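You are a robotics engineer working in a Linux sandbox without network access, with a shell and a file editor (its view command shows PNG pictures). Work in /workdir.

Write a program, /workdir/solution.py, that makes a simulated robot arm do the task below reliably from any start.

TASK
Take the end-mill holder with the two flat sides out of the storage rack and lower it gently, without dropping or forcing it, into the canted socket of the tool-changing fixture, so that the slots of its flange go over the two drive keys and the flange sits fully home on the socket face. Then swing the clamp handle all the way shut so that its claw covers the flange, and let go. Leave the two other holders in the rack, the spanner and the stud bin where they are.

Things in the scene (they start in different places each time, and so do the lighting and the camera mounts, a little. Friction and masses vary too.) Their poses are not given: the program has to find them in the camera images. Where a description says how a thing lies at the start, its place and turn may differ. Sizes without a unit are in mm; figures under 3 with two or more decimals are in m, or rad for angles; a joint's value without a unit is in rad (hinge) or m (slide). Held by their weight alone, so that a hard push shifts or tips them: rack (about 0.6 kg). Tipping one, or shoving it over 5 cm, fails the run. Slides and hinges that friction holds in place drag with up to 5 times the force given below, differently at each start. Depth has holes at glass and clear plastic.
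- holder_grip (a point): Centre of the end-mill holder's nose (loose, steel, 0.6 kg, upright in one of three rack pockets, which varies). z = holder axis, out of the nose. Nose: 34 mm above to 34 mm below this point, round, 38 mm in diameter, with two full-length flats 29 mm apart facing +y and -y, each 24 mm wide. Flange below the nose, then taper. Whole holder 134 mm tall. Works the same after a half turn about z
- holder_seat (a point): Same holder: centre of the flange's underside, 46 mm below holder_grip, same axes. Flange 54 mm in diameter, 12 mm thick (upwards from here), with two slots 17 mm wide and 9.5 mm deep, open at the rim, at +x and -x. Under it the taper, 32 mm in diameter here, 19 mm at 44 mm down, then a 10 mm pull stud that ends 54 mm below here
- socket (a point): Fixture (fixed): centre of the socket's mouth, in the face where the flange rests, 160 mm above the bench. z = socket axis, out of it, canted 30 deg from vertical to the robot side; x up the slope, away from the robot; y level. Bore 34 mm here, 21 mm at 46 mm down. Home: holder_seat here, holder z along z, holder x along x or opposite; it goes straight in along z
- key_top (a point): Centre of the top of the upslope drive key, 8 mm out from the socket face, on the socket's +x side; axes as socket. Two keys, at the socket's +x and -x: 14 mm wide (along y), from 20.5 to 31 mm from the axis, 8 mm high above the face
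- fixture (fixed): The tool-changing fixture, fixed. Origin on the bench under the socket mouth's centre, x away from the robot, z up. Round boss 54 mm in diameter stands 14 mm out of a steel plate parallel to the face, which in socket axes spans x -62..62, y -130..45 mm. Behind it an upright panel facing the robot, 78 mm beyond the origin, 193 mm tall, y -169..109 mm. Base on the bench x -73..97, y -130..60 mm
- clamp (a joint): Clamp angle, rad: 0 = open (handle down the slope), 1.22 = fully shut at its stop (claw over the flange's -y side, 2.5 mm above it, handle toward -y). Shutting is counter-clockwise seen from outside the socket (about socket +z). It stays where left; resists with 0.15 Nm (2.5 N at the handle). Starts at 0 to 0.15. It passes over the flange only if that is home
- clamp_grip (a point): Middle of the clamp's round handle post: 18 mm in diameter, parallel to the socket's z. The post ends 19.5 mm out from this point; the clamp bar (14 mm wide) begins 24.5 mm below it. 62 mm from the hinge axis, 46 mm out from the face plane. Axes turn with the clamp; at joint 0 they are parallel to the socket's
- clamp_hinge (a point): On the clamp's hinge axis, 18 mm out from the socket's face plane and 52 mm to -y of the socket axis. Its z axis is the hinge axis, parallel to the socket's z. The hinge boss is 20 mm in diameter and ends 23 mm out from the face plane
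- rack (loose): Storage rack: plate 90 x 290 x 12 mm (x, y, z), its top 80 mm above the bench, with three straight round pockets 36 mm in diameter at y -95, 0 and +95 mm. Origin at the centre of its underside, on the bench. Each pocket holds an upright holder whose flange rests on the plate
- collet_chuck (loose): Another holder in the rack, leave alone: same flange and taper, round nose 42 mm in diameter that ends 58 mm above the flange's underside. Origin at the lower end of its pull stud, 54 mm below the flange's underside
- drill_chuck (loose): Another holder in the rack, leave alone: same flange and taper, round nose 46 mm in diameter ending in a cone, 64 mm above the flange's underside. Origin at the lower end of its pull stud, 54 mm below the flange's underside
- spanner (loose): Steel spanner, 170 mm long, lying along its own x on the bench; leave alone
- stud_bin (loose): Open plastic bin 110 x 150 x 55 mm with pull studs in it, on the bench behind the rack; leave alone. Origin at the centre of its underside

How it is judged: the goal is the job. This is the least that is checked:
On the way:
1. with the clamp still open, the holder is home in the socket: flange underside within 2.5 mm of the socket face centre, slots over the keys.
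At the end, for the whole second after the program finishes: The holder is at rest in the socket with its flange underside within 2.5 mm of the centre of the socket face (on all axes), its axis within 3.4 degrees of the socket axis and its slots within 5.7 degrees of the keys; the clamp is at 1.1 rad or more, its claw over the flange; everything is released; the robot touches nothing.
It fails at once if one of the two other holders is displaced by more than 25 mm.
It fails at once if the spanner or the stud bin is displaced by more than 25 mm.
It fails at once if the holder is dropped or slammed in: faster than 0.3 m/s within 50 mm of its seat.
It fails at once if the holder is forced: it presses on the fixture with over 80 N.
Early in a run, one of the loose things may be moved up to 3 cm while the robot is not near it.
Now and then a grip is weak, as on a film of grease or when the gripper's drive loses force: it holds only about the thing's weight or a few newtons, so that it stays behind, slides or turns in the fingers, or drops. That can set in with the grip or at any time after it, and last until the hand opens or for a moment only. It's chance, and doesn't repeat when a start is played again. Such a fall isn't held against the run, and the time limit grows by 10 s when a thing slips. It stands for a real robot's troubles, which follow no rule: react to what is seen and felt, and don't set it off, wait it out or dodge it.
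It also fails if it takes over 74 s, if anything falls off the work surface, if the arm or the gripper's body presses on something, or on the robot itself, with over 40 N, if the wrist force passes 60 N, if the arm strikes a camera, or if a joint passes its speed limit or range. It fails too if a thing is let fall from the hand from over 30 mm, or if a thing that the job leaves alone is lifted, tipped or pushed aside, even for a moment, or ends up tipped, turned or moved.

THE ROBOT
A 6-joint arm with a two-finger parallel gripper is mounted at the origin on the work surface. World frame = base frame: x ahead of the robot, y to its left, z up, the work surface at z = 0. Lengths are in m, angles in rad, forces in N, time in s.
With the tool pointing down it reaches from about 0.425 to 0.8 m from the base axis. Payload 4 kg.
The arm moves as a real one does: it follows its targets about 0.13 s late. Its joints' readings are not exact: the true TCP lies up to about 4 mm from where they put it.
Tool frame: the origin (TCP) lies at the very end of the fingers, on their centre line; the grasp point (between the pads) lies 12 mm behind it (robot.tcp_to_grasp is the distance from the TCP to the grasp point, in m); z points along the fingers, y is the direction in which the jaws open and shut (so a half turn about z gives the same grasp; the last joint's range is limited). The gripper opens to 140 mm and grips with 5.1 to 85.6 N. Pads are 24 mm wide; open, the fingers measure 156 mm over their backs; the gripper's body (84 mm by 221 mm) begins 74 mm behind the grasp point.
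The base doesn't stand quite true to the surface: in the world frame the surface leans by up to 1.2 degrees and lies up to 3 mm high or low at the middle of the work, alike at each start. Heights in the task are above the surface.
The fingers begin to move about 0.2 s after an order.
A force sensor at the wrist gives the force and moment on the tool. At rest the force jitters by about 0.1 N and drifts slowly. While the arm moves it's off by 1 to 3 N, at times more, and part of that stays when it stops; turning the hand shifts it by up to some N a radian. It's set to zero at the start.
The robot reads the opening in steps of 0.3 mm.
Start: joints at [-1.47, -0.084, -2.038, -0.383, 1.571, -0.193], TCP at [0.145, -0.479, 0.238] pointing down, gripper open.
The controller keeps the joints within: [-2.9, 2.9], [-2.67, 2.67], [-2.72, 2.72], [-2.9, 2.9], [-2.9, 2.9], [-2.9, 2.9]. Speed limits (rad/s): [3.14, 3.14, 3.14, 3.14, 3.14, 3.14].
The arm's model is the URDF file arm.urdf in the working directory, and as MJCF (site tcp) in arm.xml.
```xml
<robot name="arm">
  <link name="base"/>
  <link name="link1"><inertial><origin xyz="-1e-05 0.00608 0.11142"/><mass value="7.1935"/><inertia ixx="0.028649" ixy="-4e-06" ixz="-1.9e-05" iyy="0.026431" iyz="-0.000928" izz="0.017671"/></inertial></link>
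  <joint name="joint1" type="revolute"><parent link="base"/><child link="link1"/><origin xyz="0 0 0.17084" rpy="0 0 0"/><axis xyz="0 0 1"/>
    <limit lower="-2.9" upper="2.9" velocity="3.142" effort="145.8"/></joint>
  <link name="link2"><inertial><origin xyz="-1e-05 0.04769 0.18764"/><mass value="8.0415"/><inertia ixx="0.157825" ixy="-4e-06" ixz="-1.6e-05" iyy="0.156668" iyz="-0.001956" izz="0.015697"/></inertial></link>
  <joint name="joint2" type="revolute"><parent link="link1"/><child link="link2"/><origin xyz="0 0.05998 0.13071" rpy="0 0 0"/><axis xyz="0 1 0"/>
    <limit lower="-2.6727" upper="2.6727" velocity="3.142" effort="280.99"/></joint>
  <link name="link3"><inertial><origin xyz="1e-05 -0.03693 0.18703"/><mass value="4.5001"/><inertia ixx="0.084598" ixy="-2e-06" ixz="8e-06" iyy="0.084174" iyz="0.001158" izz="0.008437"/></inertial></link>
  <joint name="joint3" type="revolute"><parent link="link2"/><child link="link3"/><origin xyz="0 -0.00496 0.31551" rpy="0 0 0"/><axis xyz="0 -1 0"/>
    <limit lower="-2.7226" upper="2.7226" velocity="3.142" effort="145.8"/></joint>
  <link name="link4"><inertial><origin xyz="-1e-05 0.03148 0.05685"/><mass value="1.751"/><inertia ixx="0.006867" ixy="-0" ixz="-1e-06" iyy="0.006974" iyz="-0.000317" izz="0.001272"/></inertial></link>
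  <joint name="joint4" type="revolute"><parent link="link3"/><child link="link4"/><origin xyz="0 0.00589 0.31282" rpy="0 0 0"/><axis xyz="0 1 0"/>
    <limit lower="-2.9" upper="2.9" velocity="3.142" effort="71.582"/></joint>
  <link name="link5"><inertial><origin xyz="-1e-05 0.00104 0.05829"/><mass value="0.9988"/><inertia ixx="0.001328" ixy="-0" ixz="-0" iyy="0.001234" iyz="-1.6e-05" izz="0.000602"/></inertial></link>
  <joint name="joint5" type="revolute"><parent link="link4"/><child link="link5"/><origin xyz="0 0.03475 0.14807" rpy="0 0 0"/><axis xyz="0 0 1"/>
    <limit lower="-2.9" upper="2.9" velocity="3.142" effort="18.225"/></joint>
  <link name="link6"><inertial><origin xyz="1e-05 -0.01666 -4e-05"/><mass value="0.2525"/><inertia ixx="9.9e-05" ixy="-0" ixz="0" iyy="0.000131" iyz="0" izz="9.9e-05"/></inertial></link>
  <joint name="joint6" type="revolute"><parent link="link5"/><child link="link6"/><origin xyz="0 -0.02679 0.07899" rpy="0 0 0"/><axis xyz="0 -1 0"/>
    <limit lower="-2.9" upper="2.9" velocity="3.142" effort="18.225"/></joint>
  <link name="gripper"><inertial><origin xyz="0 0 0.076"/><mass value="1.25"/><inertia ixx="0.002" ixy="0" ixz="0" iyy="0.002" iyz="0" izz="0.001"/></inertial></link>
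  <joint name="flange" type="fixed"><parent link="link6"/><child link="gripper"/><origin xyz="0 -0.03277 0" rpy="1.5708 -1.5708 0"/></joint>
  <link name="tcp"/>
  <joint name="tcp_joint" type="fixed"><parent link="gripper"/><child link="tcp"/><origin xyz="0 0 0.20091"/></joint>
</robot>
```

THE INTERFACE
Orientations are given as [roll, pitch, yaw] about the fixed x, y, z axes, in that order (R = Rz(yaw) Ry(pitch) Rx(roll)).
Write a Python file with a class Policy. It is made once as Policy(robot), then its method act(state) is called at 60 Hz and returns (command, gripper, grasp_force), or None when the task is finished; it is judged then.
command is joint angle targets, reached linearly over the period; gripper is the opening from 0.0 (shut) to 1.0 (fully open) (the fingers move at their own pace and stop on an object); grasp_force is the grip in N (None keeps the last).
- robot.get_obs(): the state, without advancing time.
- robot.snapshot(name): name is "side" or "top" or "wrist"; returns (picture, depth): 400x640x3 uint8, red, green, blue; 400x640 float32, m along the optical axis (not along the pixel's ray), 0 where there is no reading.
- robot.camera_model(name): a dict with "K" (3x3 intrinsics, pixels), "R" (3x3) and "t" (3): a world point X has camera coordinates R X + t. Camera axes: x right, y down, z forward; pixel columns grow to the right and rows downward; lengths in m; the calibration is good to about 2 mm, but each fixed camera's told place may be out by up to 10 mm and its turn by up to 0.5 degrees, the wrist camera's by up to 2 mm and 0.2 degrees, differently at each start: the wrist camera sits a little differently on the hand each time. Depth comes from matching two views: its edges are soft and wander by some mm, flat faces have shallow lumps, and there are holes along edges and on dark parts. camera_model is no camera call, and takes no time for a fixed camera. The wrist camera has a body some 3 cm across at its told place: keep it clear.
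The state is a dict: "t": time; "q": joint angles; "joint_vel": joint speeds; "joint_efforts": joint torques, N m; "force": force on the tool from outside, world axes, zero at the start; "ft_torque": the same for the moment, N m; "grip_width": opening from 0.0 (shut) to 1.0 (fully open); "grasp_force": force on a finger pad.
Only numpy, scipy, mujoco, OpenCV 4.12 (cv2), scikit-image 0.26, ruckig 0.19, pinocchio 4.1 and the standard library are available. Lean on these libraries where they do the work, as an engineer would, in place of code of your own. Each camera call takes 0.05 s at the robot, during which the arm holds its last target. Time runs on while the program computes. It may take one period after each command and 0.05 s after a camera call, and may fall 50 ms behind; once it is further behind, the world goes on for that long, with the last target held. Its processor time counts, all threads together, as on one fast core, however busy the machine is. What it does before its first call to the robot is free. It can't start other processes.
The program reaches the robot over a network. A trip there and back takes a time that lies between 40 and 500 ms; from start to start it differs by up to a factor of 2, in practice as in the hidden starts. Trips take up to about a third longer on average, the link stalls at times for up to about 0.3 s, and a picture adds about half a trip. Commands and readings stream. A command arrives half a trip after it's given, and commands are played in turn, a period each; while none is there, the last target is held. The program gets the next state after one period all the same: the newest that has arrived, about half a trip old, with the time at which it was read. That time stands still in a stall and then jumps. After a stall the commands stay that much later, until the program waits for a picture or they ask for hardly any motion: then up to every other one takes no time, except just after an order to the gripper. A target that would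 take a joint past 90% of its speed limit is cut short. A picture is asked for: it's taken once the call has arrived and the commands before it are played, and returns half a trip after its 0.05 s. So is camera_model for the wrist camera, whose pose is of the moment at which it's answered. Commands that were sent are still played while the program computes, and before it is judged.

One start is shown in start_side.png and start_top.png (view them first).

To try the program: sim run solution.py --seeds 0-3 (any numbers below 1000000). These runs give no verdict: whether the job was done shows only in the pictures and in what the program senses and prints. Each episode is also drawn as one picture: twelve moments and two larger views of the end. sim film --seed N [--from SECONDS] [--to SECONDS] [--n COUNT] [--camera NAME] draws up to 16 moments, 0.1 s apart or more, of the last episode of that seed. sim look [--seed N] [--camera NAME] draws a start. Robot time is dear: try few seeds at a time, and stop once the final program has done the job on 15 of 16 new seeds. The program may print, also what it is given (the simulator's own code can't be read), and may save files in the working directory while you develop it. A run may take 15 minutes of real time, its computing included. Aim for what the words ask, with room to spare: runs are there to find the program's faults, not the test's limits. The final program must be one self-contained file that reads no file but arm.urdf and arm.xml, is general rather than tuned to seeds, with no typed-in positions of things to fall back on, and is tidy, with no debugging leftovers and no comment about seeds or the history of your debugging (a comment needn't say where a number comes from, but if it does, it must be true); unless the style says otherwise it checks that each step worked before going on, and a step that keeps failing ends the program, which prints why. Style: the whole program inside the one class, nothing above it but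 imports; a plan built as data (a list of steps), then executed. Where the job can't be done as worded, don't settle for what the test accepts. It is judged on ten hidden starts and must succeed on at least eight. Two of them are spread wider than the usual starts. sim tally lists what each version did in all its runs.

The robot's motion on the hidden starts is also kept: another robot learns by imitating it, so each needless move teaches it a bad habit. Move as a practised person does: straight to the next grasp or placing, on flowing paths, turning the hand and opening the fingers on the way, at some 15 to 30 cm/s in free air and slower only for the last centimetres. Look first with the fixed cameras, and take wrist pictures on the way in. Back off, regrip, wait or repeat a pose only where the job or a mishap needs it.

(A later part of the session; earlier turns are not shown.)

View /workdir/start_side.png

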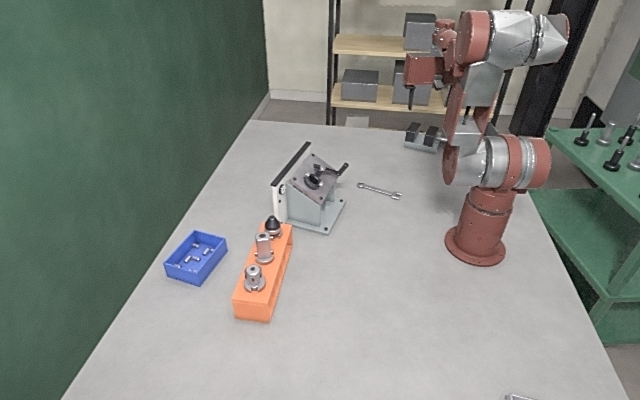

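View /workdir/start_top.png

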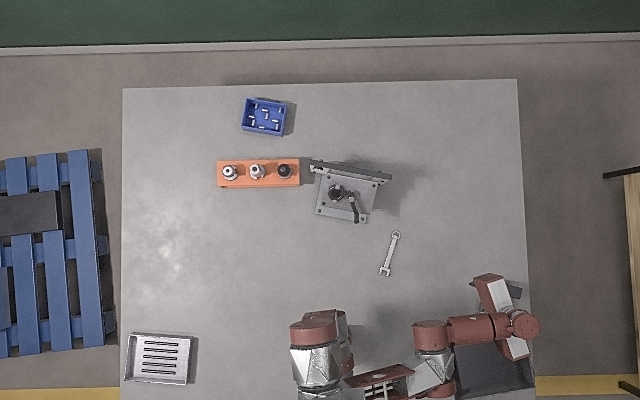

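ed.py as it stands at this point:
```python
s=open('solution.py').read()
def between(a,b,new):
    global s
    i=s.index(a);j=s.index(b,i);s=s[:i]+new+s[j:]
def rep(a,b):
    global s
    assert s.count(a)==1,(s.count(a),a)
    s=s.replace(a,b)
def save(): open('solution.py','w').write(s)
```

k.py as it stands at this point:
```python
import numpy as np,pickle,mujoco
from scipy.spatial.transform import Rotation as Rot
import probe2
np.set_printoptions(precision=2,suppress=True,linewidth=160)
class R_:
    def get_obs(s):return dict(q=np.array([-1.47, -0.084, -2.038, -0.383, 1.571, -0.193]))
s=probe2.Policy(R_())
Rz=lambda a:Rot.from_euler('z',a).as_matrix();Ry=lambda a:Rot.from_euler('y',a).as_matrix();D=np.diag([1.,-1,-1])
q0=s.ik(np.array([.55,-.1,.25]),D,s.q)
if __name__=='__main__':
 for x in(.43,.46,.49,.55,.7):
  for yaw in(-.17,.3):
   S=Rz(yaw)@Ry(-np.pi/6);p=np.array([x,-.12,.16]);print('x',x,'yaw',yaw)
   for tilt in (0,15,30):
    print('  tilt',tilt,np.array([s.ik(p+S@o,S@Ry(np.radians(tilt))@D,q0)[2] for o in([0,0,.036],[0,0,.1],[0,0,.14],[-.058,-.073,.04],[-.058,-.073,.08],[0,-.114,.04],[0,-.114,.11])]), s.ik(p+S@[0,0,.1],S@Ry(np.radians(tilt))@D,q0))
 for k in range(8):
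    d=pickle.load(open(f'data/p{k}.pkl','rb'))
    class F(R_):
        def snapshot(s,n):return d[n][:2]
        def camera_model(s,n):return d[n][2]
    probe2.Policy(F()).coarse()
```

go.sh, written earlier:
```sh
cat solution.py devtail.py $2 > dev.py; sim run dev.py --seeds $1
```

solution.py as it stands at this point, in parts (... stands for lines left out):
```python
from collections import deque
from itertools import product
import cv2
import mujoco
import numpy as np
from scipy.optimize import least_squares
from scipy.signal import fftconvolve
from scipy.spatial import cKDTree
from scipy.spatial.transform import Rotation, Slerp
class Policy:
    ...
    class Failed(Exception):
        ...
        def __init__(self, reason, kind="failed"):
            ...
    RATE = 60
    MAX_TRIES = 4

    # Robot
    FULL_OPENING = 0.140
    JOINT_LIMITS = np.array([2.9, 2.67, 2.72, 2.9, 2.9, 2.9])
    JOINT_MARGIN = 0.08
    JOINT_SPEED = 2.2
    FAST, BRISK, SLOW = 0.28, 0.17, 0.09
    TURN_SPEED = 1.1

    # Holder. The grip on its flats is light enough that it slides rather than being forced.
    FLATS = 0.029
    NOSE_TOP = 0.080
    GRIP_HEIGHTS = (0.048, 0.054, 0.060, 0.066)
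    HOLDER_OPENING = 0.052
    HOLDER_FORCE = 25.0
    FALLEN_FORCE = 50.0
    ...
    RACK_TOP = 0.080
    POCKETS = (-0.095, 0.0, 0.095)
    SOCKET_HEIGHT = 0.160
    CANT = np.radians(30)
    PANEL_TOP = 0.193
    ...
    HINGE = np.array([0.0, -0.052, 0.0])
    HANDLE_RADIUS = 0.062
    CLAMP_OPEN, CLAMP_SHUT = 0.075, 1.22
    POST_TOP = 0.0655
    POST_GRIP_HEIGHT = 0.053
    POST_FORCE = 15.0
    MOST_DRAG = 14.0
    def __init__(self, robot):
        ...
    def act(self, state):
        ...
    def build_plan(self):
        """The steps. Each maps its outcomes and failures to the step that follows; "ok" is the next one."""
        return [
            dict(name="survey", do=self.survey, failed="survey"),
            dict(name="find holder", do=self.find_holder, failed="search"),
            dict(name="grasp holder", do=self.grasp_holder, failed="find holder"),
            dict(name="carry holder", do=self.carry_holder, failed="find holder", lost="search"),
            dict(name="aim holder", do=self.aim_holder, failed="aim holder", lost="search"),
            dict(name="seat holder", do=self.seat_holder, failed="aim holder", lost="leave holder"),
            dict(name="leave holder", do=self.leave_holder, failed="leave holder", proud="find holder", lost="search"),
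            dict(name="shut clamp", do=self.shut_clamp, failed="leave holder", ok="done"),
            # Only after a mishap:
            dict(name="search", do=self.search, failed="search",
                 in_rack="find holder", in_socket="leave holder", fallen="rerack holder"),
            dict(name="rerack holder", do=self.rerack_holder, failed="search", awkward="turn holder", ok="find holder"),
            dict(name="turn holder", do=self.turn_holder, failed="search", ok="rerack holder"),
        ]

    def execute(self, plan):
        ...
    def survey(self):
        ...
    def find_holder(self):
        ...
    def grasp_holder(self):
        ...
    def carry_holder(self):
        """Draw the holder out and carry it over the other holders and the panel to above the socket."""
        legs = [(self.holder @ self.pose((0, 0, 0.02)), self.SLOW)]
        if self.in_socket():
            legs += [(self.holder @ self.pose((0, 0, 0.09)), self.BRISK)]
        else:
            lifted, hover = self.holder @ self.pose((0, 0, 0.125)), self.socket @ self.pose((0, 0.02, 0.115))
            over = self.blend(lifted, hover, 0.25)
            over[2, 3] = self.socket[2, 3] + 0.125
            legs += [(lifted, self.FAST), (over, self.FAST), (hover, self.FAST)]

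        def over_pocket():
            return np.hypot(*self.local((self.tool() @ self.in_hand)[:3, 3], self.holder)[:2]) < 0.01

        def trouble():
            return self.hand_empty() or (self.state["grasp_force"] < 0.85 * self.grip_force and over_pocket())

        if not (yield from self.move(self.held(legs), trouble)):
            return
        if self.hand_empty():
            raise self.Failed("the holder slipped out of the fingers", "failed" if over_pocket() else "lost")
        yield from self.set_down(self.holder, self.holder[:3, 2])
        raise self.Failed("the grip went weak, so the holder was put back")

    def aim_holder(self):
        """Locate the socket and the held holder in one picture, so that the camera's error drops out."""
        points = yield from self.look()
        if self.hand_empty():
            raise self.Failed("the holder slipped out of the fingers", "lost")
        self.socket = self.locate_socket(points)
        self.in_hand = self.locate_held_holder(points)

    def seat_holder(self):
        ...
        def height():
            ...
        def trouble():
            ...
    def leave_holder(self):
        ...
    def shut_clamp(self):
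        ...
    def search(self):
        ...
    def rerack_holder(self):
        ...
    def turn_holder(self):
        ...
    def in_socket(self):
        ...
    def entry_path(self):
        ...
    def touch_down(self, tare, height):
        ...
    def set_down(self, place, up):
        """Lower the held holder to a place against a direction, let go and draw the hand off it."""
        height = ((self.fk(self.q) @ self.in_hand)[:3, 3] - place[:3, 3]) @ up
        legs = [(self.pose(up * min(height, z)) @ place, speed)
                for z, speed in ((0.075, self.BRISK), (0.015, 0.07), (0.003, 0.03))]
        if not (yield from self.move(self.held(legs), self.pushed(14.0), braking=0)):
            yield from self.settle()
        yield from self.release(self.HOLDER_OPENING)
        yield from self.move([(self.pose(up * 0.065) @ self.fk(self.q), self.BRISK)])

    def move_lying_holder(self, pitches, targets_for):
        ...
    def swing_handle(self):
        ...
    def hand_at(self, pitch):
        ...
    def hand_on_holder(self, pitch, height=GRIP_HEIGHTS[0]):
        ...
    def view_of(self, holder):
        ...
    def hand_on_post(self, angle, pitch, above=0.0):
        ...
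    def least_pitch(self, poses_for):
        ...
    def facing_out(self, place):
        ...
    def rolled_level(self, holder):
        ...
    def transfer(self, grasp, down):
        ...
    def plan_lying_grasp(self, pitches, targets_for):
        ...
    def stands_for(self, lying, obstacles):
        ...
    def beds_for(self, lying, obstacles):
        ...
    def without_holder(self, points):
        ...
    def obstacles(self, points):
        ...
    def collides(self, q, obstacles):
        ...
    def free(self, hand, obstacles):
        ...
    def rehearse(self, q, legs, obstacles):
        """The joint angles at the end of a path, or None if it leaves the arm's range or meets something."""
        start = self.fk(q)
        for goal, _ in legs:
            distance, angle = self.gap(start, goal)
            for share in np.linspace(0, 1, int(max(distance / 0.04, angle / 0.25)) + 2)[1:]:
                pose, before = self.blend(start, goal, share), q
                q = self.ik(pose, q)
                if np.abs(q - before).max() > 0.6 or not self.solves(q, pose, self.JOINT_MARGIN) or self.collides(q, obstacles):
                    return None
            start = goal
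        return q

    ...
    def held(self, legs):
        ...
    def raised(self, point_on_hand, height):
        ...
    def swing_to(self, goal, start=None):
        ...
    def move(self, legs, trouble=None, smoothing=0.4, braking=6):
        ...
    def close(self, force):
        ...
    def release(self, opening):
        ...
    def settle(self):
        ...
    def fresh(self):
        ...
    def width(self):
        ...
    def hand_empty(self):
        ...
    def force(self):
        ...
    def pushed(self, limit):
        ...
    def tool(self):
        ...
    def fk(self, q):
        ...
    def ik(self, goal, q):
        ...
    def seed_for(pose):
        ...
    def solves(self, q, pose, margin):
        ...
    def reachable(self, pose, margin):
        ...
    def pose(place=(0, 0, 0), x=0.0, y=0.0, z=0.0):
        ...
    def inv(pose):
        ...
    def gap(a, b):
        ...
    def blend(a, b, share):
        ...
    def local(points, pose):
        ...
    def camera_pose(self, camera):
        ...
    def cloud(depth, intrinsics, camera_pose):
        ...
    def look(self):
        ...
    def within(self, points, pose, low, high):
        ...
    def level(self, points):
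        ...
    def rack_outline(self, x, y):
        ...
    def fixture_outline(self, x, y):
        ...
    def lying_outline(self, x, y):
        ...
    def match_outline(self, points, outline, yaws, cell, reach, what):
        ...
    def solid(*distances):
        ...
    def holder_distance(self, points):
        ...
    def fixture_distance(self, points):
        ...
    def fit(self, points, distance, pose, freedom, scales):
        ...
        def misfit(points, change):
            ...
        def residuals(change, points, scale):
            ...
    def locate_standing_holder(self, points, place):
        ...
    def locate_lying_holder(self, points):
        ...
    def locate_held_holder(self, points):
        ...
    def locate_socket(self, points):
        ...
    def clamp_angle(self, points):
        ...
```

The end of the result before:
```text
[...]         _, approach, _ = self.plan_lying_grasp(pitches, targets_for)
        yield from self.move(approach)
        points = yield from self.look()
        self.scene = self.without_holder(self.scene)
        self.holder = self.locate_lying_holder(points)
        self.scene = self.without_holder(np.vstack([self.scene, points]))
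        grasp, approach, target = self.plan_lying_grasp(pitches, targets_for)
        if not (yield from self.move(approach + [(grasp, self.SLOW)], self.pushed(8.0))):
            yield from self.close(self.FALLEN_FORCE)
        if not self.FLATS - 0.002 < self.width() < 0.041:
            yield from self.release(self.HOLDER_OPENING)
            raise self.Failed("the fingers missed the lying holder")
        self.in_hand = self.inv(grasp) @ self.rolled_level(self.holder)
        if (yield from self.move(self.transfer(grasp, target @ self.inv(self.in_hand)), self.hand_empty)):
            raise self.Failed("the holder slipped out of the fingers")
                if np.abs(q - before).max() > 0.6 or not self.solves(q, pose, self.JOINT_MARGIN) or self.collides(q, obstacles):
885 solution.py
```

```bash
cd /workdir; python - <<'E'
from ed import *
rep('''        if self.hand_empty():
            raise self.Failed("the holder slipped out of the fingers", "lost")
        self.socket = self.locate_socket(points)''','''        if self.hand_empty():
            nose = self.within(points, self.socket, (-0.02, -0.02, 0.07), (0.02, 0.02, 0.09))
            raise self.Failed("the holder slipped out of the fingers", "in_socket" if len(nose) > 200 else "lost")
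        self.socket = self.locate_socket(points)''')
rep('failed="aim holder", lost="search"),','failed="aim holder", in_socket="leave holder", lost="search"),')
rep('''                if np.abs(q - before).max() > 0.6 or not self.solves(q, pose, self.JOINT_MARGIN) or self.collides(q, obstacles):''',
'''                jumps = np.abs(q - before).max() > 0.6
                if jumps or not self.solves(q, pose, self.JOINT_MARGIN) or self.collides(q, obstacles):''')
rep('''"""Lower the held holder to a place against a direction, let go''','''"""Lower the held holder to a place, coming from the direction up, let go''')
save()
E
sim run solution.py --seeds 100-107
```

```text
seed 100: ran (19.74 s, 0.41 s of it while the program computed)
  peaks (forces smoothed over 0.04 s; joint_speed as a share of its limit): {'wrist_N': 24.34, 'joint_speed': 0.34}
  printed:
    Done: the holder is home and the clamp is shut.
seed 101: ran (19.41 s, 0.33 s of it while the program computed)
  peaks (forces smoothed over 0.04 s; joint_speed as a share of its limit): {'wrist_N': 19.97, 'joint_speed': 0.37}
  printed:
    Done: the holder is home and the clamp is shut.
seed 102: ran (19.52 s, 0.33 s of it while the program computed)
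  peaks (forces smoothed over 0.04 s; joint_speed as a share of its limit): {'wrist_N': 28.99, 'joint_speed': 0.5}
  printed:
    Done: the holder is home and the clamp is shut.
seed 103: ran (20.02 s, 0.32 s of it while the program computed)
  peaks (forces smoothed over 0.04 s; joint_speed as a share of its limit): {'wrist_N': 24.8, 'joint_speed': 0.36}
  printed:
    Done: the holder is home and the clamp is shut.
seed 104: ran (19.38 s, 0.37 s of it while the program computed)
  peaks (forces smoothed over 0.04 s; joint_speed as a share of its limit): {'wrist_N': 24.47, 'joint_speed': 0.37}
  printed:
    Done: the holder is home and the clamp is shut.
seed 105: ran (20.38 s, 0.36 s of it while the program computed)
  peaks (forces smoothed over 0.04 s; joint_speed as a share of its limit): {'wrist_N': 23.17, 'joint_speed': 0.39}
  printed:
    Done: the holder is home and the clamp is shut.
seed 106: ran (20.86 s, 0.35 s of it while the program computed)
  peaks (forces smoothed over 0.04 s; joint_speed as a share of its limit): {'wrist_N': 22.25, 'joint_speed': 0.38}
  printed:
    Done: the holder is home and the clamp is shut.
seed 107: ran (19.12 s, 0.33 s of it while the program computed)
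  peaks (forces smoothed over 0.04 s; joint_speed as a share of its limit): {'wrist_N': 18.35, 'joint_speed': 0.36}
  printed:
    Done: the holder is home and the clamp is shut.
seed 100 drawn, picture: /workdir/pics/film_51_100.png
seed 101 drawn, picture: /workdir/pics/film_51_101.png
seed 102 drawn, picture: /workdir/pics/film_51_102.png
seed 103 drawn, picture: /workdir/pics/film_51_103.png
seed 104 drawn, picture: /workdir/pics/film_51_104.png
seed 105 drawn, picture: /workdir/pics/film_51_105.png
seed 106 drawn, picture: /workdir/pics/film_51_106.png
seed 107 drawn, picture: /workdir/pics/film_51_107.png
8 run
```

```bash
cd /workdir; sim run solution.py --seeds 108-115; python - <<'E'
import cv2,numpy as np,glob
f=lambda n:cv2.imread(glob.glob(f'pics/film_*_{n}.png')[0])
def tile(n):
    i=f(n);t=i[-450:];return np.hstack([cv2.resize(t[:330,:600],(400,220)),cv2.resize(t[80:300,730:1090],(360,220))])
T=[tile(n) for n in range(100,116)]
cv2.imwrite('pics/a.png',np.vstack([np.hstack(T[i:i+2]) for i in range(0,16,2)]))
E
```

View /workdir/pics/a.png

```text
seed 108: ran (21.03 s, 0.38 s of it while the program computed)
  peaks (forces smoothed over 0.04 s; joint_speed as a share of its limit): {'wrist_N': 25.36, 'joint_speed': 0.4}
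  printed:
    Done: the holder is home and the clamp is shut.
seed 109: ran (21.74 s, 0.41 s of it while the program computed)
  peaks (forces smoothed over 0.04 s; joint_speed as a share of its limit): {'wrist_N': 29.37, 'joint_speed': 0.38}
  printed:
    Done: the holder is home and the clamp is shut.
seed 110: ran (18.82 s, 0.44 s of it while the program computed)
  peaks (forces smoothed over 0.04 s; joint_speed as a share of its limit): {'wrist_N': 25.72, 'joint_speed': 0.39}
  printed:
    Done: the holder is home and the clamp is shut.
seed 111: ran (19.43 s, 0.38 s of it while the program computed)
  peaks (forces smoothed over 0.04 s; joint_speed as a share of its limit): {'wrist_N': 25.4, 'joint_speed': 0.38}
  printed:
    Done: the holder is home and the clamp is shut.
seed 112: ran (19.93 s, 0.48 s of it while the program computed)
  peaks (forces smoothed over 0.04 s; joint_speed as a share of its limit): {'wrist_N': 41.13, 'joint_speed': 0.35}
  printed:
    Done: the holder is home and the clamp is shut.
seed 113: ran (20.08 s, 0.31 s of it while the program computed)
  peaks (forces smoothed over 0.04 s; joint_speed as a share of its limit): {'wrist_N': 30.38, 'joint_speed': 0.35}
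  printed:
    Done: the holder is home and the clamp is shut.
seed 114: ran (19.05 s, 0.37 s of it while the program computed)
  peaks (forces smoothed over 0.04 s; joint_speed as a share of its limit): {'wrist_N': 22.09, 'joint_speed': 0.36}
  printed:
    Done: the holder is home and the clamp is shut.
seed 115: ran (19.94 s, 0.32 s of it while the program computed)
  peaks (forces smoothed over 0.04 s; joint_speed as a share of its limit): {'wrist_N': 25.82, 'joint_speed': 0.37}
  printed:
    Done: the holder is home and the clamp is shut.
seed 108 drawn, picture: /workdir/pics/film_59_108.png
seed 109 drawn, picture: /workdir/pics/film_59_109.png
seed 110 drawn, picture: /workdir/pics/film_59_110.png
seed 111 drawn, picture: /workdir/pics/film_59_111.png
seed 112 drawn, picture: /workdir/pics/film_59_112.png
seed 113 drawn, picture: /workdir/pics/film_59_113.png
seed 114 drawn, picture: /workdir/pics/film_59_114.png
seed 115 drawn, picture: /workdir/pics/film_59_115.png
8 run
```

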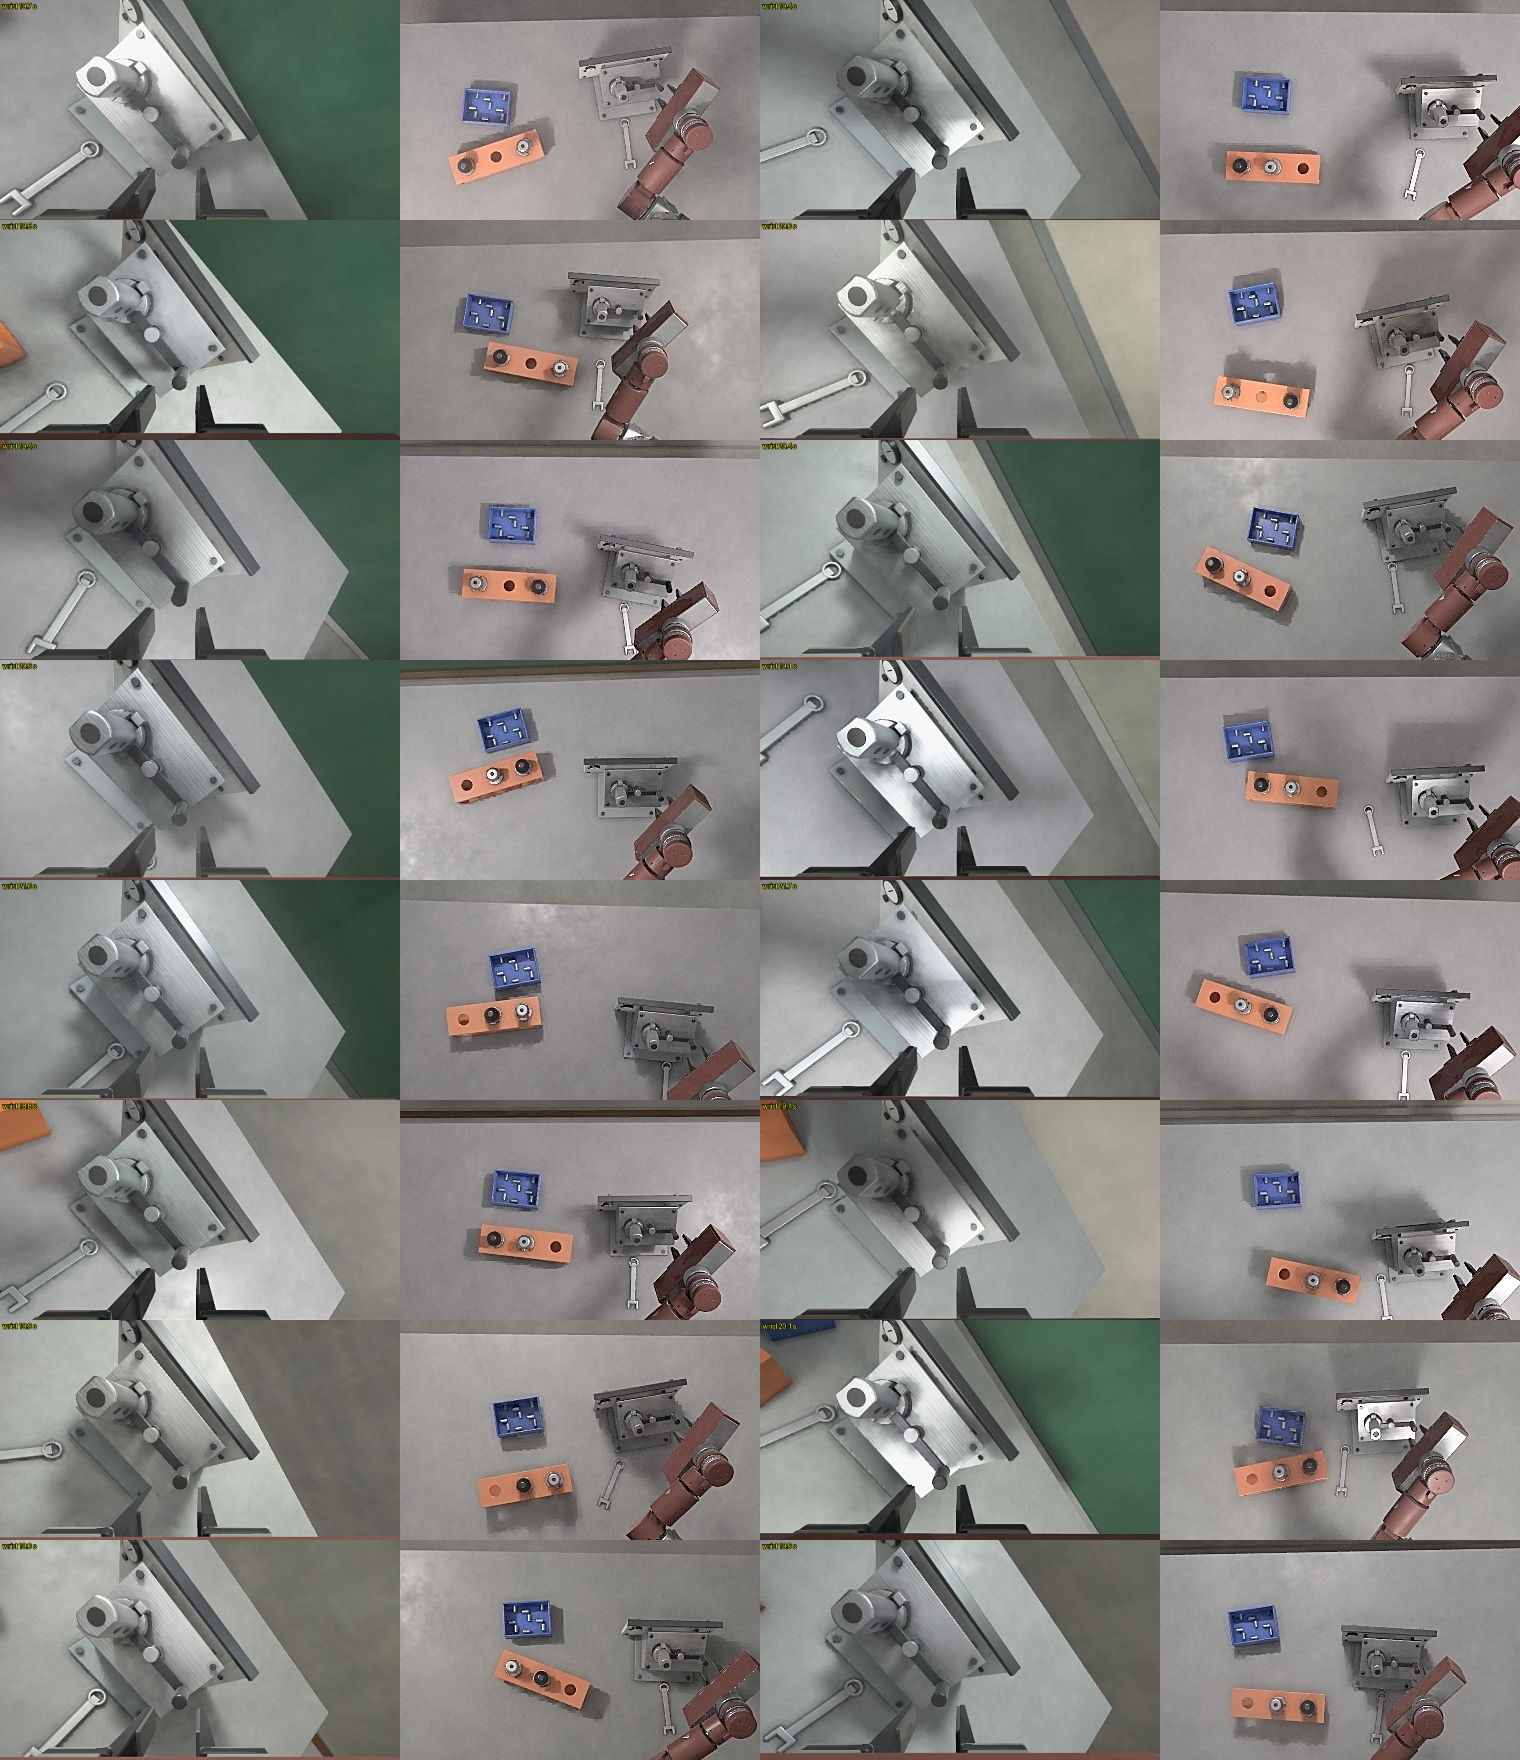

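```bash
cd /workdir; sim tally solution.py | tail -8; mkdir -p dev && mv probe*.py v.py c.py k.py t1.py t2.py lg.py pk.py ed.py off.py kin.py inj*.py dev.py devtail.py go.sh dev/; rm -rf data __pycache__; ls; grep -n "print(" solution.py; head -12 solution.py
```

```text
version 10, dev.py: 2 runs, on seeds 16-17; peak wrist force 37 N, highest fall 0 mm, largest shift of a thing to be left alone 2 mm
version 11, dev.py: 1 runs, on seeds 18; peak wrist force 38 N, highest fall 0 mm, largest shift of a thing to be left alone 2 mm
version 12, dev.py: 1 runs, on seeds 19; peak wrist force 20 N, highest fall 6 mm, largest shift of a thing to be left alone 2 mm
version 13, dev.py: 2 runs, on seeds 20-21; peak wrist force 9 N, highest fall 172 mm, largest shift of a thing to be left alone 4 mm
version 14, dev.py: 2 runs, on seeds 22-23; peak wrist force 9 N, highest fall 255 mm, largest shift of a thing to be left alone 124 mm
version 15, dev.py: 2 runs, on seeds 20-21; peak wrist force 28 N, highest fall 162 mm, largest shift of a thing to be left alone 6 mm
version 16, dev.py: 2 runs, on seeds 23-24; peak wrist force 37 N, highest fall 97 mm, largest shift of a thing to be left alone 6 mm
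version 17, solution.py as it stands: 16 runs, on seeds 100-115; peak wrist force 41 N, highest fall 0 mm, largest shift of a thing to be left alone 6 mm
arm.urdf
arm.xml
dev
pics
solution.py
start_side.png
start_top.png
113:                print(f"{name}: {failure}")
116:                    print(f"Stopped: the step '{name}' failed {self.MAX_TRIES} times.")
119:        print("Done: the holder is home and the clamp is shut.")
from collections import deque
from itertools import product

import cv2
import mujoco
import numpy as np
from scipy.optimize import least_squares
from scipy.signal import fftconvolve
from scipy.spatial import cKDTree
from scipy.spatial.transform import Rotation, Slerp
```

```bash
cd /workdir; sim tally | cut -c1-200; mkdir -p data; cat > dev/inj_shift.py <<'E'
_Q=Policy
class Policy(_Q):
    def survey(s):
        yield from _Q.survey(s)
    def chucks(s,P):
        out=[]
        for pk in s.pk0[1:]:
            l=s.local(P,pk);l=l[(np.hypot(l[:,0],l[:,1])<.045)&(l[:,2]>.04)&(l[:,2]<.075)]
            out.append(np.r_[l[:,:2].mean(0)*1000] if len(l)>50 else np.full(2,np.nan))
        return np.concatenate(out)
    def find_holder(s):
        s.pk0=list(s.pockets)
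        yield from _Q.find_holder(s)
        s.view=s.fk(s.q);s.c0=s.chucks(s.scene)
    def aim_holder(s):
        H=s.holder[:3,:3]
        for nm in('grasp','carry'):
            L=[x for x in s.log if x[0].startswith(nm)];L=L[-14:] if nm=='grasp' else L[:45:3]
            F0=[x for x in s.log if x[0].startswith('grasp')][-25][1]['force']
            print(nm,' '.join('(%.0f %.0f)'%tuple(((x[1]['force']-F0)@H)[:2]) for x in L))
            print('   dev',' '.join('(%.1f %.1f %.0f)'%tuple(s.local((s.fk(x[1]['q'])@s.in_hand)[:3,3],s.holder)*1000) for x in L[::2]))
        yield from _Q.aim_holder(s)
        v=s.view.copy();v[2,3]+=.0
        s.MAX_TRIES=1;raise s.Failed('end')
    def dump(s):pass
E
for k in 14 102 108 112; do cat solution.py dev/devtail.py dev/inj_shift.py > d$k.py; echo "# $k" >> d$k.py; sim run d$k.py --seeds $k | grep -E "grasp \(|carry \(|dev|hand moved|ran"; sim tally | tail -1 | cut -c1-200; rm d$k.py; done
```

```text
versions 1-5: 20 runs
version 6, dev.py: 2 runs, on seeds 5-6; peak wrist force 12 N, highest fall 0 mm, largest shift of a thing to be left alone 3 mm
version 7, dev.py: 4 runs, on seeds 7-10; peak wrist force 38 N, highest fall 0 mm, largest shift of a thing to be left alone 4 mm
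version 8, dev.py: 3 runs, on seeds 11-13; peak wrist force 32 N, highest fall 189 mm, largest shift of a thing to be left alone 57 mm
version 9, dev.py: 2 runs, on seeds 14-15; peak wrist force 25 N, highest fall 0 mm, largest shift of a thing to be left alone 2 mm
version 10, dev.py: 2 runs, on seeds 16-17; peak wrist force 37 N, highest fall 0 mm, largest shift of a thing to be left alone 2 mm
version 11, dev.py: 1 runs, on seeds 18; peak wrist force 38 N, highest fall 0 mm, largest shift of a thing to be left alone 2 mm
version 12, dev.py: 1 runs, on seeds 19; peak wrist force 20 N, highest fall 6 mm, largest shift of a thing to be left alone 2 mm
version 13, dev.py: 2 runs, on seeds 20-21; peak wrist force 9 N, highest fall 172 mm, largest shift of a thing to be left alone 4 mm
version 14, dev.py: 2 runs, on seeds 22-23; peak wrist force 9 N, highest fall 255 mm, largest shift of a thing to be left alone 124 mm
version 15, dev.py: 2 runs, on seeds 20-21; peak wrist force 28 N, highest fall 162 mm, largest shift of a thing to be left alone 6 mm
version 16, dev.py: 2 runs, on seeds 23-24; peak wrist force 37 N, highest fall 97 mm, largest shift of a thing to be left alone 6 mm
version 17, solution.py as it stands: 16 runs, on seeds 100-115; peak wrist force 41 N, highest fall 0 mm, largest shift of a thing to be left alone 6 mm
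seed 14: ran (9.97 s, 0.44 s of it while the program computed)
    grasp (0 -0) (0 -0) (0 -0) (0 -0) (0 -0) (0 -0) (0 -0) (0 -0) (0 -0) (0 -0) (4 1) (-2 -1) (0 -0) (-1 1)
       dev (0.7 -0.4 1) (0.7 -0.4 1) (0.6 -0.3 1) (0.5 -0.2 1) (0.4 -0.2 1) (0.6 0.5 1) (0.5 0.2 1)
    carry (-1 1) (-0 0) (-1 1) (-1 1) (-2 1) (-2 1) (-2 1) (3 -1) (1 -1) (3 -3) (3 -1) (1 1) (0 -1) (0 -0) (0 -0)
       dev (0.5 0.2 1) (0.5 0.2 1) (0.5 0.2 1) (0.5 0.2 1) (-0.8 0.5 1) (-3.1 1.8 3) (-3.5 1.6 14) (-3.6 1.7 32)
         in hand moved [ 0.2 -1.6 -0.9 -0.   0.4  0. ]
version 18, d14.py: 1 runs, on seeds 14; peak wrist force 10 N, highest fall 0 mm, largest shift of a thing to be left alone 1 mm
seed 102: ran (9.75 s, 0.2 s of it while the program computed)
    grasp (0 -0) (0 -0) (0 0) (0 0) (0 0) (0 0) (0 0) (0 0) (0 0) (-2 4) (-1 1) (1 -0) (0 0) (-0 0)
       dev (0.5 0.6 1) (0.5 0.6 1) (0.4 0.5 1) (0.3 0.5 1) (0.3 0.4 1) (0.2 0.6 1) (0.3 0.5 1)
    carry (-1 0) (-0 0) (-1 0) (-1 -0) (-1 -0) (-1 -1) (-1 -0) (-1 -0) (1 2) (4 3) (2 2) (1 2) (0 -0) (1 -0) (0 -1)
       dev (0.3 0.6 1) (0.3 0.6 1) (0.3 0.6 1) (0.3 0.6 1) (0.0 0.3 1) (-2.1 -1.5 2) (-2.8 -2.4 8) (-2.9 -2.7 22)
         in hand moved [-0.6 -1.  -0.9  0.   0.1  0. ]
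version 19, d102.py: 1 runs, on seeds 102; peak wrist force 7 N, highest fall 0 mm, largest shift of a thing to be left alone 2 mm
seed 108: ran (14.76 s, 0.41 s of it while the program computed)
    grasp (0 0) (0 0) (0 0) (0 0) (0 0) (0 0) (0 0) (0 0) (0 0) (-0 0) (-2 2) (-0 1) (-0 1) (0 0)
       dev (0.5 0.5 1) (0.5 0.5 1) (0.5 0.5 1) (0.5 0.5 1) (0.5 0.5 1) (0.2 0.6 1) (0.2 0.6 1)
    carry (-0 0) (-1 1) (-1 0) (-1 0) (-1 0) (-1 0) (1 1) (2 1) (1 1) (0 2) (-0 1) (0 1) (0 1) (0 1) (-0 1)
       dev (0.8 2.2 0) (0.8 2.2 0) (0.8 2.2 0) (0.8 2.2 0) (-1.0 1.4 0) (-3.5 1.0 5) (-2.2 0.9 18) (-2.2 0.9 40)
         in hand moved [-0.3 -0.8 -1.4  0.   0.2  0. ]
version 20, d108.py: 1 runs, on seeds 108; peak wrist force 10 N, highest fall 0 mm, largest shift of a thing to be left alone 4 mm
seed 112: ran (10.72 s, 0.23 s of it while the program computed)
    grasp (0 0) (0 0) (0 0) (0 0) (0 0) (-0 0) (-0 -0) (-0 0) (5 0) (-1 4) (0 -1) (-1 1) (-1 0) (-1 0)
       dev (0.4 0.6 1) (0.4 0.6 1) (0.3 0.5 1) (0.3 0.5 1) (0.1 0.6 1) (0.2 0.5 1) (0.2 0.5 1)
    carry (-0 1) (-0 1) (-1 0) (-2 0) (-1 0) (-2 0) (-1 1) (3 4) (1 3) (0 2) (-0 1) (0 0) (1 -0) (-0 -0) (-0 0)
       dev (0.3 0.6 1) (0.3 0.6 1) (0.3 0.6 1) (0.3 0.6 1) (-1.3 -0.7 1) (-3.1 -2.4 4) (-2.5 -2.7 17) (-2.7 -2.8 36)
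         in hand moved [-1.2 -2.3 -0.4  0.   0.4  0. ]
version 21, d112.py: 1 runs, on seeds 112; peak wrist force 7 N, highest fall 0 mm, largest shift of a thing to be left alone 4 mm
```

```bash
cd /workdir; PYTHONPATH=dev python - <<'E'
from ed import *
rep('''        legs = [(self.holder @ self.pose((0, 0, 0.02)), self.SLOW)]
''','''        lead = self.pose(self.facing_out(self.holder)[:3, 0] * self.LIFT_LEAD)
        legs = [(lead @ self.holder @ self.pose((0, 0, z)), speed) for z, speed in ((0.006, 0.04), (0.025, self.SLOW))]
''')
rep('''    TURN_SPEED = 1.1
''','''    TURN_SPEED = 1.1
    LIFT_LEAD = 0.003  # The hand lags about this far toward the base as a lift begins, which would drag the rack.
''')
save()
E
for k in 14 102 108 112; do cat solution.py dev/devtail.py dev/inj_shift.py > d$k.py; echo "# $k" >> d$k.py; sim run d$k.py --seeds $k | grep -E "carry|dev|hand moved|ran"; sim tally | tail -1 | cut -c1-200; rm d$k.py; done
```

```text
seed 14: ran (10.12 s, 0.45 s of it while the program computed)
    5.92 carry holder
       dev (0.7 -0.4 1) (0.7 -0.3 1) (0.6 -0.3 1) (0.5 -0.2 1) (0.4 -0.2 1) (0.6 0.5 1) (0.5 0.3 1)
    carry (-1 1) (-0 -0) (-1 1) (-1 1) (-2 1) (-2 1) (-2 1) (-1 1) (-1 1) (2 -0) (1 -1) (-0 -0) (-0 0) (0 -0) (1 -1)
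       dev (0.5 0.3 1) (0.5 0.3 1) (0.5 0.2 1) (0.5 0.2 1) (0.5 0.3 1) (-0.2 0.3 1) (-1.8 1.0 3) (0.3 -0.1 13)
         in hand moved [ 0.1 -1.7 -0.9 -0.   0.5 -0. ]
The program as it stands hasn't run.
seed 102: ran (9.89 s, 0.3 s of it while the program computed)
    5.90 carry holder
       dev (0.5 0.6 1) (0.5 0.6 1) (0.4 0.5 1) (0.3 0.4 1) (0.3 0.4 1) (0.2 0.6 1) (0.3 0.5 1)
    carry (-1 -0) (0 0) (-1 -0) (-1 -0) (-1 -1) (-1 -1) (-1 -1) (-1 -1) (-0 0) (1 1) (1 0) (2 2) (0 -1) (1 -0) (1 0)
       dev (0.3 0.5 1) (0.3 0.5 1) (0.3 0.5 1) (0.3 0.5 1) (0.3 0.5 1) (-0.4 -0.3 1) (-0.9 -0.6 4) (0.3 0.4 13)
         in hand moved [-0.8 -1.1 -0.7 -0.   0.3  0. ]
The program as it stands hasn't run.
seed 108: ran (11.57 s, 0.24 s of it while the program computed)
    6.51 carry holder
       dev (0.7 0.2 1) (0.6 0.2 1) (0.5 0.2 1) (0.4 0.1 1) (0.3 0.1 1) (0.2 0.7 1) (0.2 0.4 1)
    carry (-1 -0) (-1 0) (-1 -0) (-2 0) (-2 -1) (-2 -0) (-2 -0) (-1 0) (1 1) (1 1) (0 0) (-0 -0) (-0 -0) (-0 1) (0 1)
       dev (0.3 0.4 1) (0.3 0.4 1) (0.3 0.4 1) (0.3 0.4 1) (0.2 0.4 1) (-0.7 -0.2 1) (-1.4 -0.5 5) (0.7 0.1 16)
         in hand moved [-0.4 -0.9 -1.3  0.   0.1  0. ]
The program as it stands hasn't run.
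seed 112: ran (10.99 s, 0.35 s of it while the program computed)
    6.36 carry holder
       dev (0.5 0.6 1) (0.4 0.5 1) (0.4 0.5 1) (0.3 0.4 1) (0.2 0.6 1) (0.3 0.5 1) (0.3 0.6 1)
    carry (-1 0) (-0 0) (-1 0) (-1 0) (-1 0) (-1 -0) (-1 -0) (-1 1) (1 2) (2 3) (0 2) (-0 1) (0 0) (0 0) (1 1)
       dev (0.3 0.6 1) (0.3 0.6 1) (0.4 0.6 1) (0.4 0.6 1) (0.3 0.5 1) (-1.2 -0.3 1) (-0.7 -0.6 5) (0.4 0.5 15)
         in hand moved [-1.3 -2.3 -0.4  0.   0.1  0. ]
The program as it stands hasn't run.
```

```bash
cd /workdir; sim tally | tail -5 | cut -c1-200
```

```text
version 22, d14.py: 1 runs, on seeds 14; peak wrist force 9 N, highest fall 0 mm, largest shift of a thing to be left alone 0 mm
version 23, d102.py: 1 runs, on seeds 102; peak wrist force 7 N, highest fall 0 mm, largest shift of a thing to be left alone 0 mm
version 24, d108.py: 1 runs, on seeds 108; peak wrist force 9 N, highest fall 0 mm, largest shift of a thing to be left alone 0 mm
version 25, d112.py: 1 runs, on seeds 112; peak wrist force 7 N, highest fall 0 mm, largest shift of a thing to be left alone 2 mm
The program as it stands hasn't run.
```

```bash
cd /workdir; rm -rf data; sim run solution.py --seeds 200-207 | grep -v -E "drawn|printed"; sim run solution.py --seeds 208-215 | grep -v -E "drawn|printed"; sim tally | tail -1; python - <<'E'
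import cv2,numpy as np,glob
f=lambda n:cv2.imread(glob.glob(f'pics/film_*_{n}.png')[0])
def tile(n):
    i=f(n);t=i[-450:];return np.hstack([cv2.resize(t[:330,:600],(400,220)),cv2.resize(t[80:300,730:1090],(360,220))])
T=[tile(n) for n in range(200,216)]
cv2.imwrite('pics/a.png',np.vstack([np.hstack(T[i:i+2]) for i in range(0,16,2)]))
E
```

View /workdir/pics/a.png

```text
seed 200: ran (19.18 s, 0.41 s of it while the program computed)
  peaks (forces smoothed over 0.04 s; joint_speed as a share of its limit): {'wrist_N': 41.04, 'joint_speed': 0.37}
    Done: the holder is home and the clamp is shut.
seed 201: ran (20.79 s, 0.38 s of it while the program computed)
  peaks (forces smoothed over 0.04 s; joint_speed as a share of its limit): {'wrist_N': 29.42, 'joint_speed': 0.39}
    Done: the holder is home and the clamp is shut.
seed 202: ran (19.78 s, 0.33 s of it while the program computed)
  peaks (forces smoothed over 0.04 s; joint_speed as a share of its limit): {'wrist_N': 22.73, 'joint_speed': 0.36}
    Done: the holder is home and the clamp is shut.
seed 203: ran (20.66 s, 0.42 s of it while the program computed)
  peaks (forces smoothed over 0.04 s; joint_speed as a share of its limit): {'wrist_N': 33.79, 'joint_speed': 0.34}
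    Done: the holder is home and the clamp is shut.
seed 204: ran (20.55 s, 0.34 s of it while the program computed)
  peaks (forces smoothed over 0.04 s; joint_speed as a share of its limit): {'wrist_N': 27.5, 'joint_speed': 0.35}
    Done: the holder is home and the clamp is shut.
seed 205: ran (20.37 s, 0.29 s of it while the program computed)
  peaks (forces smoothed over 0.04 s; joint_speed as a share of its limit): {'wrist_N': 21.77, 'joint_speed': 0.35}
    Done: the holder is home and the clamp is shut.
seed 206: ran (19.59 s, 0.4 s of it while the program computed)
  peaks (forces smoothed over 0.04 s; joint_speed as a share of its limit): {'wrist_N': 29.93, 'joint_speed': 0.43}
    Done: the holder is home and the clamp is shut.
seed 207: ran (20.0 s, 0.28 s of it while the program computed)
  peaks (forces smoothed over 0.04 s; joint_speed as a share of its limit): {'wrist_N': 19.21, 'joint_speed': 0.34}
    Done: the holder is home and the clamp is shut.
8 run
seed 208: ran (20.1 s, 0.34 s of it while the program computed)
  peaks (forces smoothed over 0.04 s; joint_speed as a share of its limit): {'wrist_N': 28.06, 'joint_speed': 0.34}
    Done: the holder is home and the clamp is shut.
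seed 209: ran (20.23 s, 0.34 s of it while the program computed)
  peaks (forces smoothed over 0.04 s; joint_speed as a share of its limit): {'wrist_N': 31.95, 'joint_speed': 0.35}
    Done: the holder is home and the clamp is shut.
seed 210: ran (19.17 s, 0.41 s of it while the program computed)
  peaks (forces smoothed over 0.04 s; joint_speed as a share of its limit): {'wrist_N': 22.84, 'joint_speed': 0.38}
    Done: the holder is home and the clamp is shut.
seed 211: ran (20.67 s, 0.38 s of it while the program computed)
  peaks (forces smoothed over 0.04 s; joint_speed as a share of its limit): {'wrist_N': 24.6, 'joint_speed': 0.35}
    Done: the holder is home and the clamp is shut.
seed 212: ran (20.6 s, 0.36 s of it while the program computed)
  peaks (forces smoothed over 0.04 s; joint_speed as a share of its limit): {'wrist_N': 26.08, 'joint_speed': 0.35}
    Done: the holder is home and the clamp is shut.
seed 213: ran (19.82 s, 0.33 s of it while the program computed)
  peaks (forces smoothed over 0.04 s; joint_speed as a share of its limit): {'wrist_N': 28.59, 'joint_speed': 0.4}
    Done: the holder is home and the clamp is shut.
seed 214: ran (20.01 s, 0.45 s of it while the program computed)
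  peaks (forces smoothed over 0.04 s; joint_speed as a share of its limit): {'wrist_N': 42.56, 'joint_speed': 0.36}
    Done: the holder is home and the clamp is shut.
seed 215: ran (20.86 s, 0.53 s of it while the program computed)
  peaks (forces smoothed over 0.04 s; joint_speed as a share of its limit): {'wrist_N': 28.2, 'joint_speed': 0.36}
    Done: the holder is home and the clamp is shut.
8 run
version 26, solution.py as it stands: 16 runs, on seeds 200-215; peak wrist force 43 N, highest fall 0 mm, largest shift of a thing to be left alone 0 mm
```

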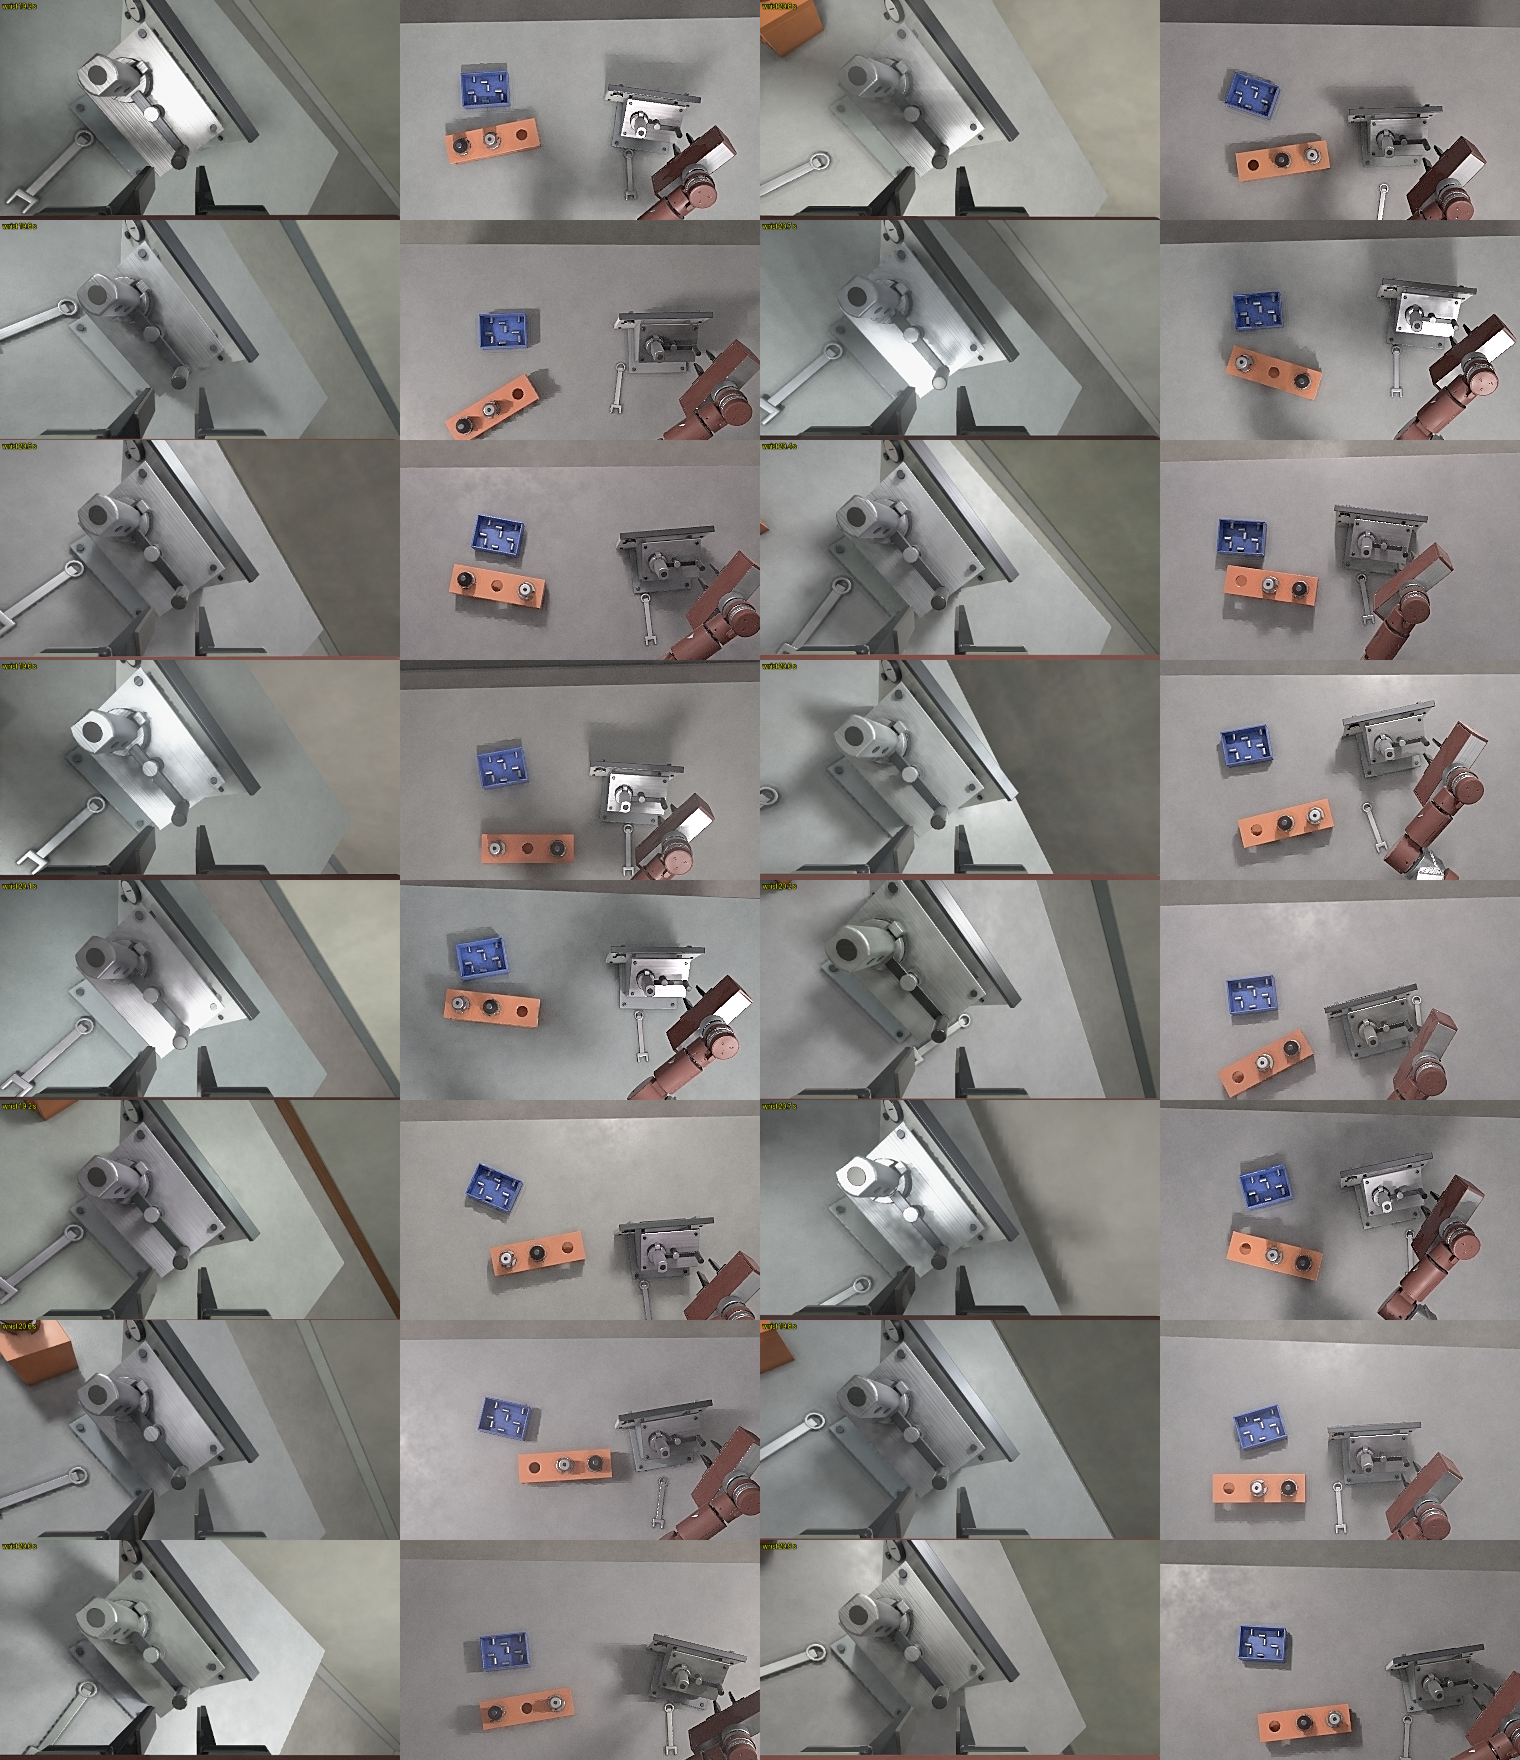

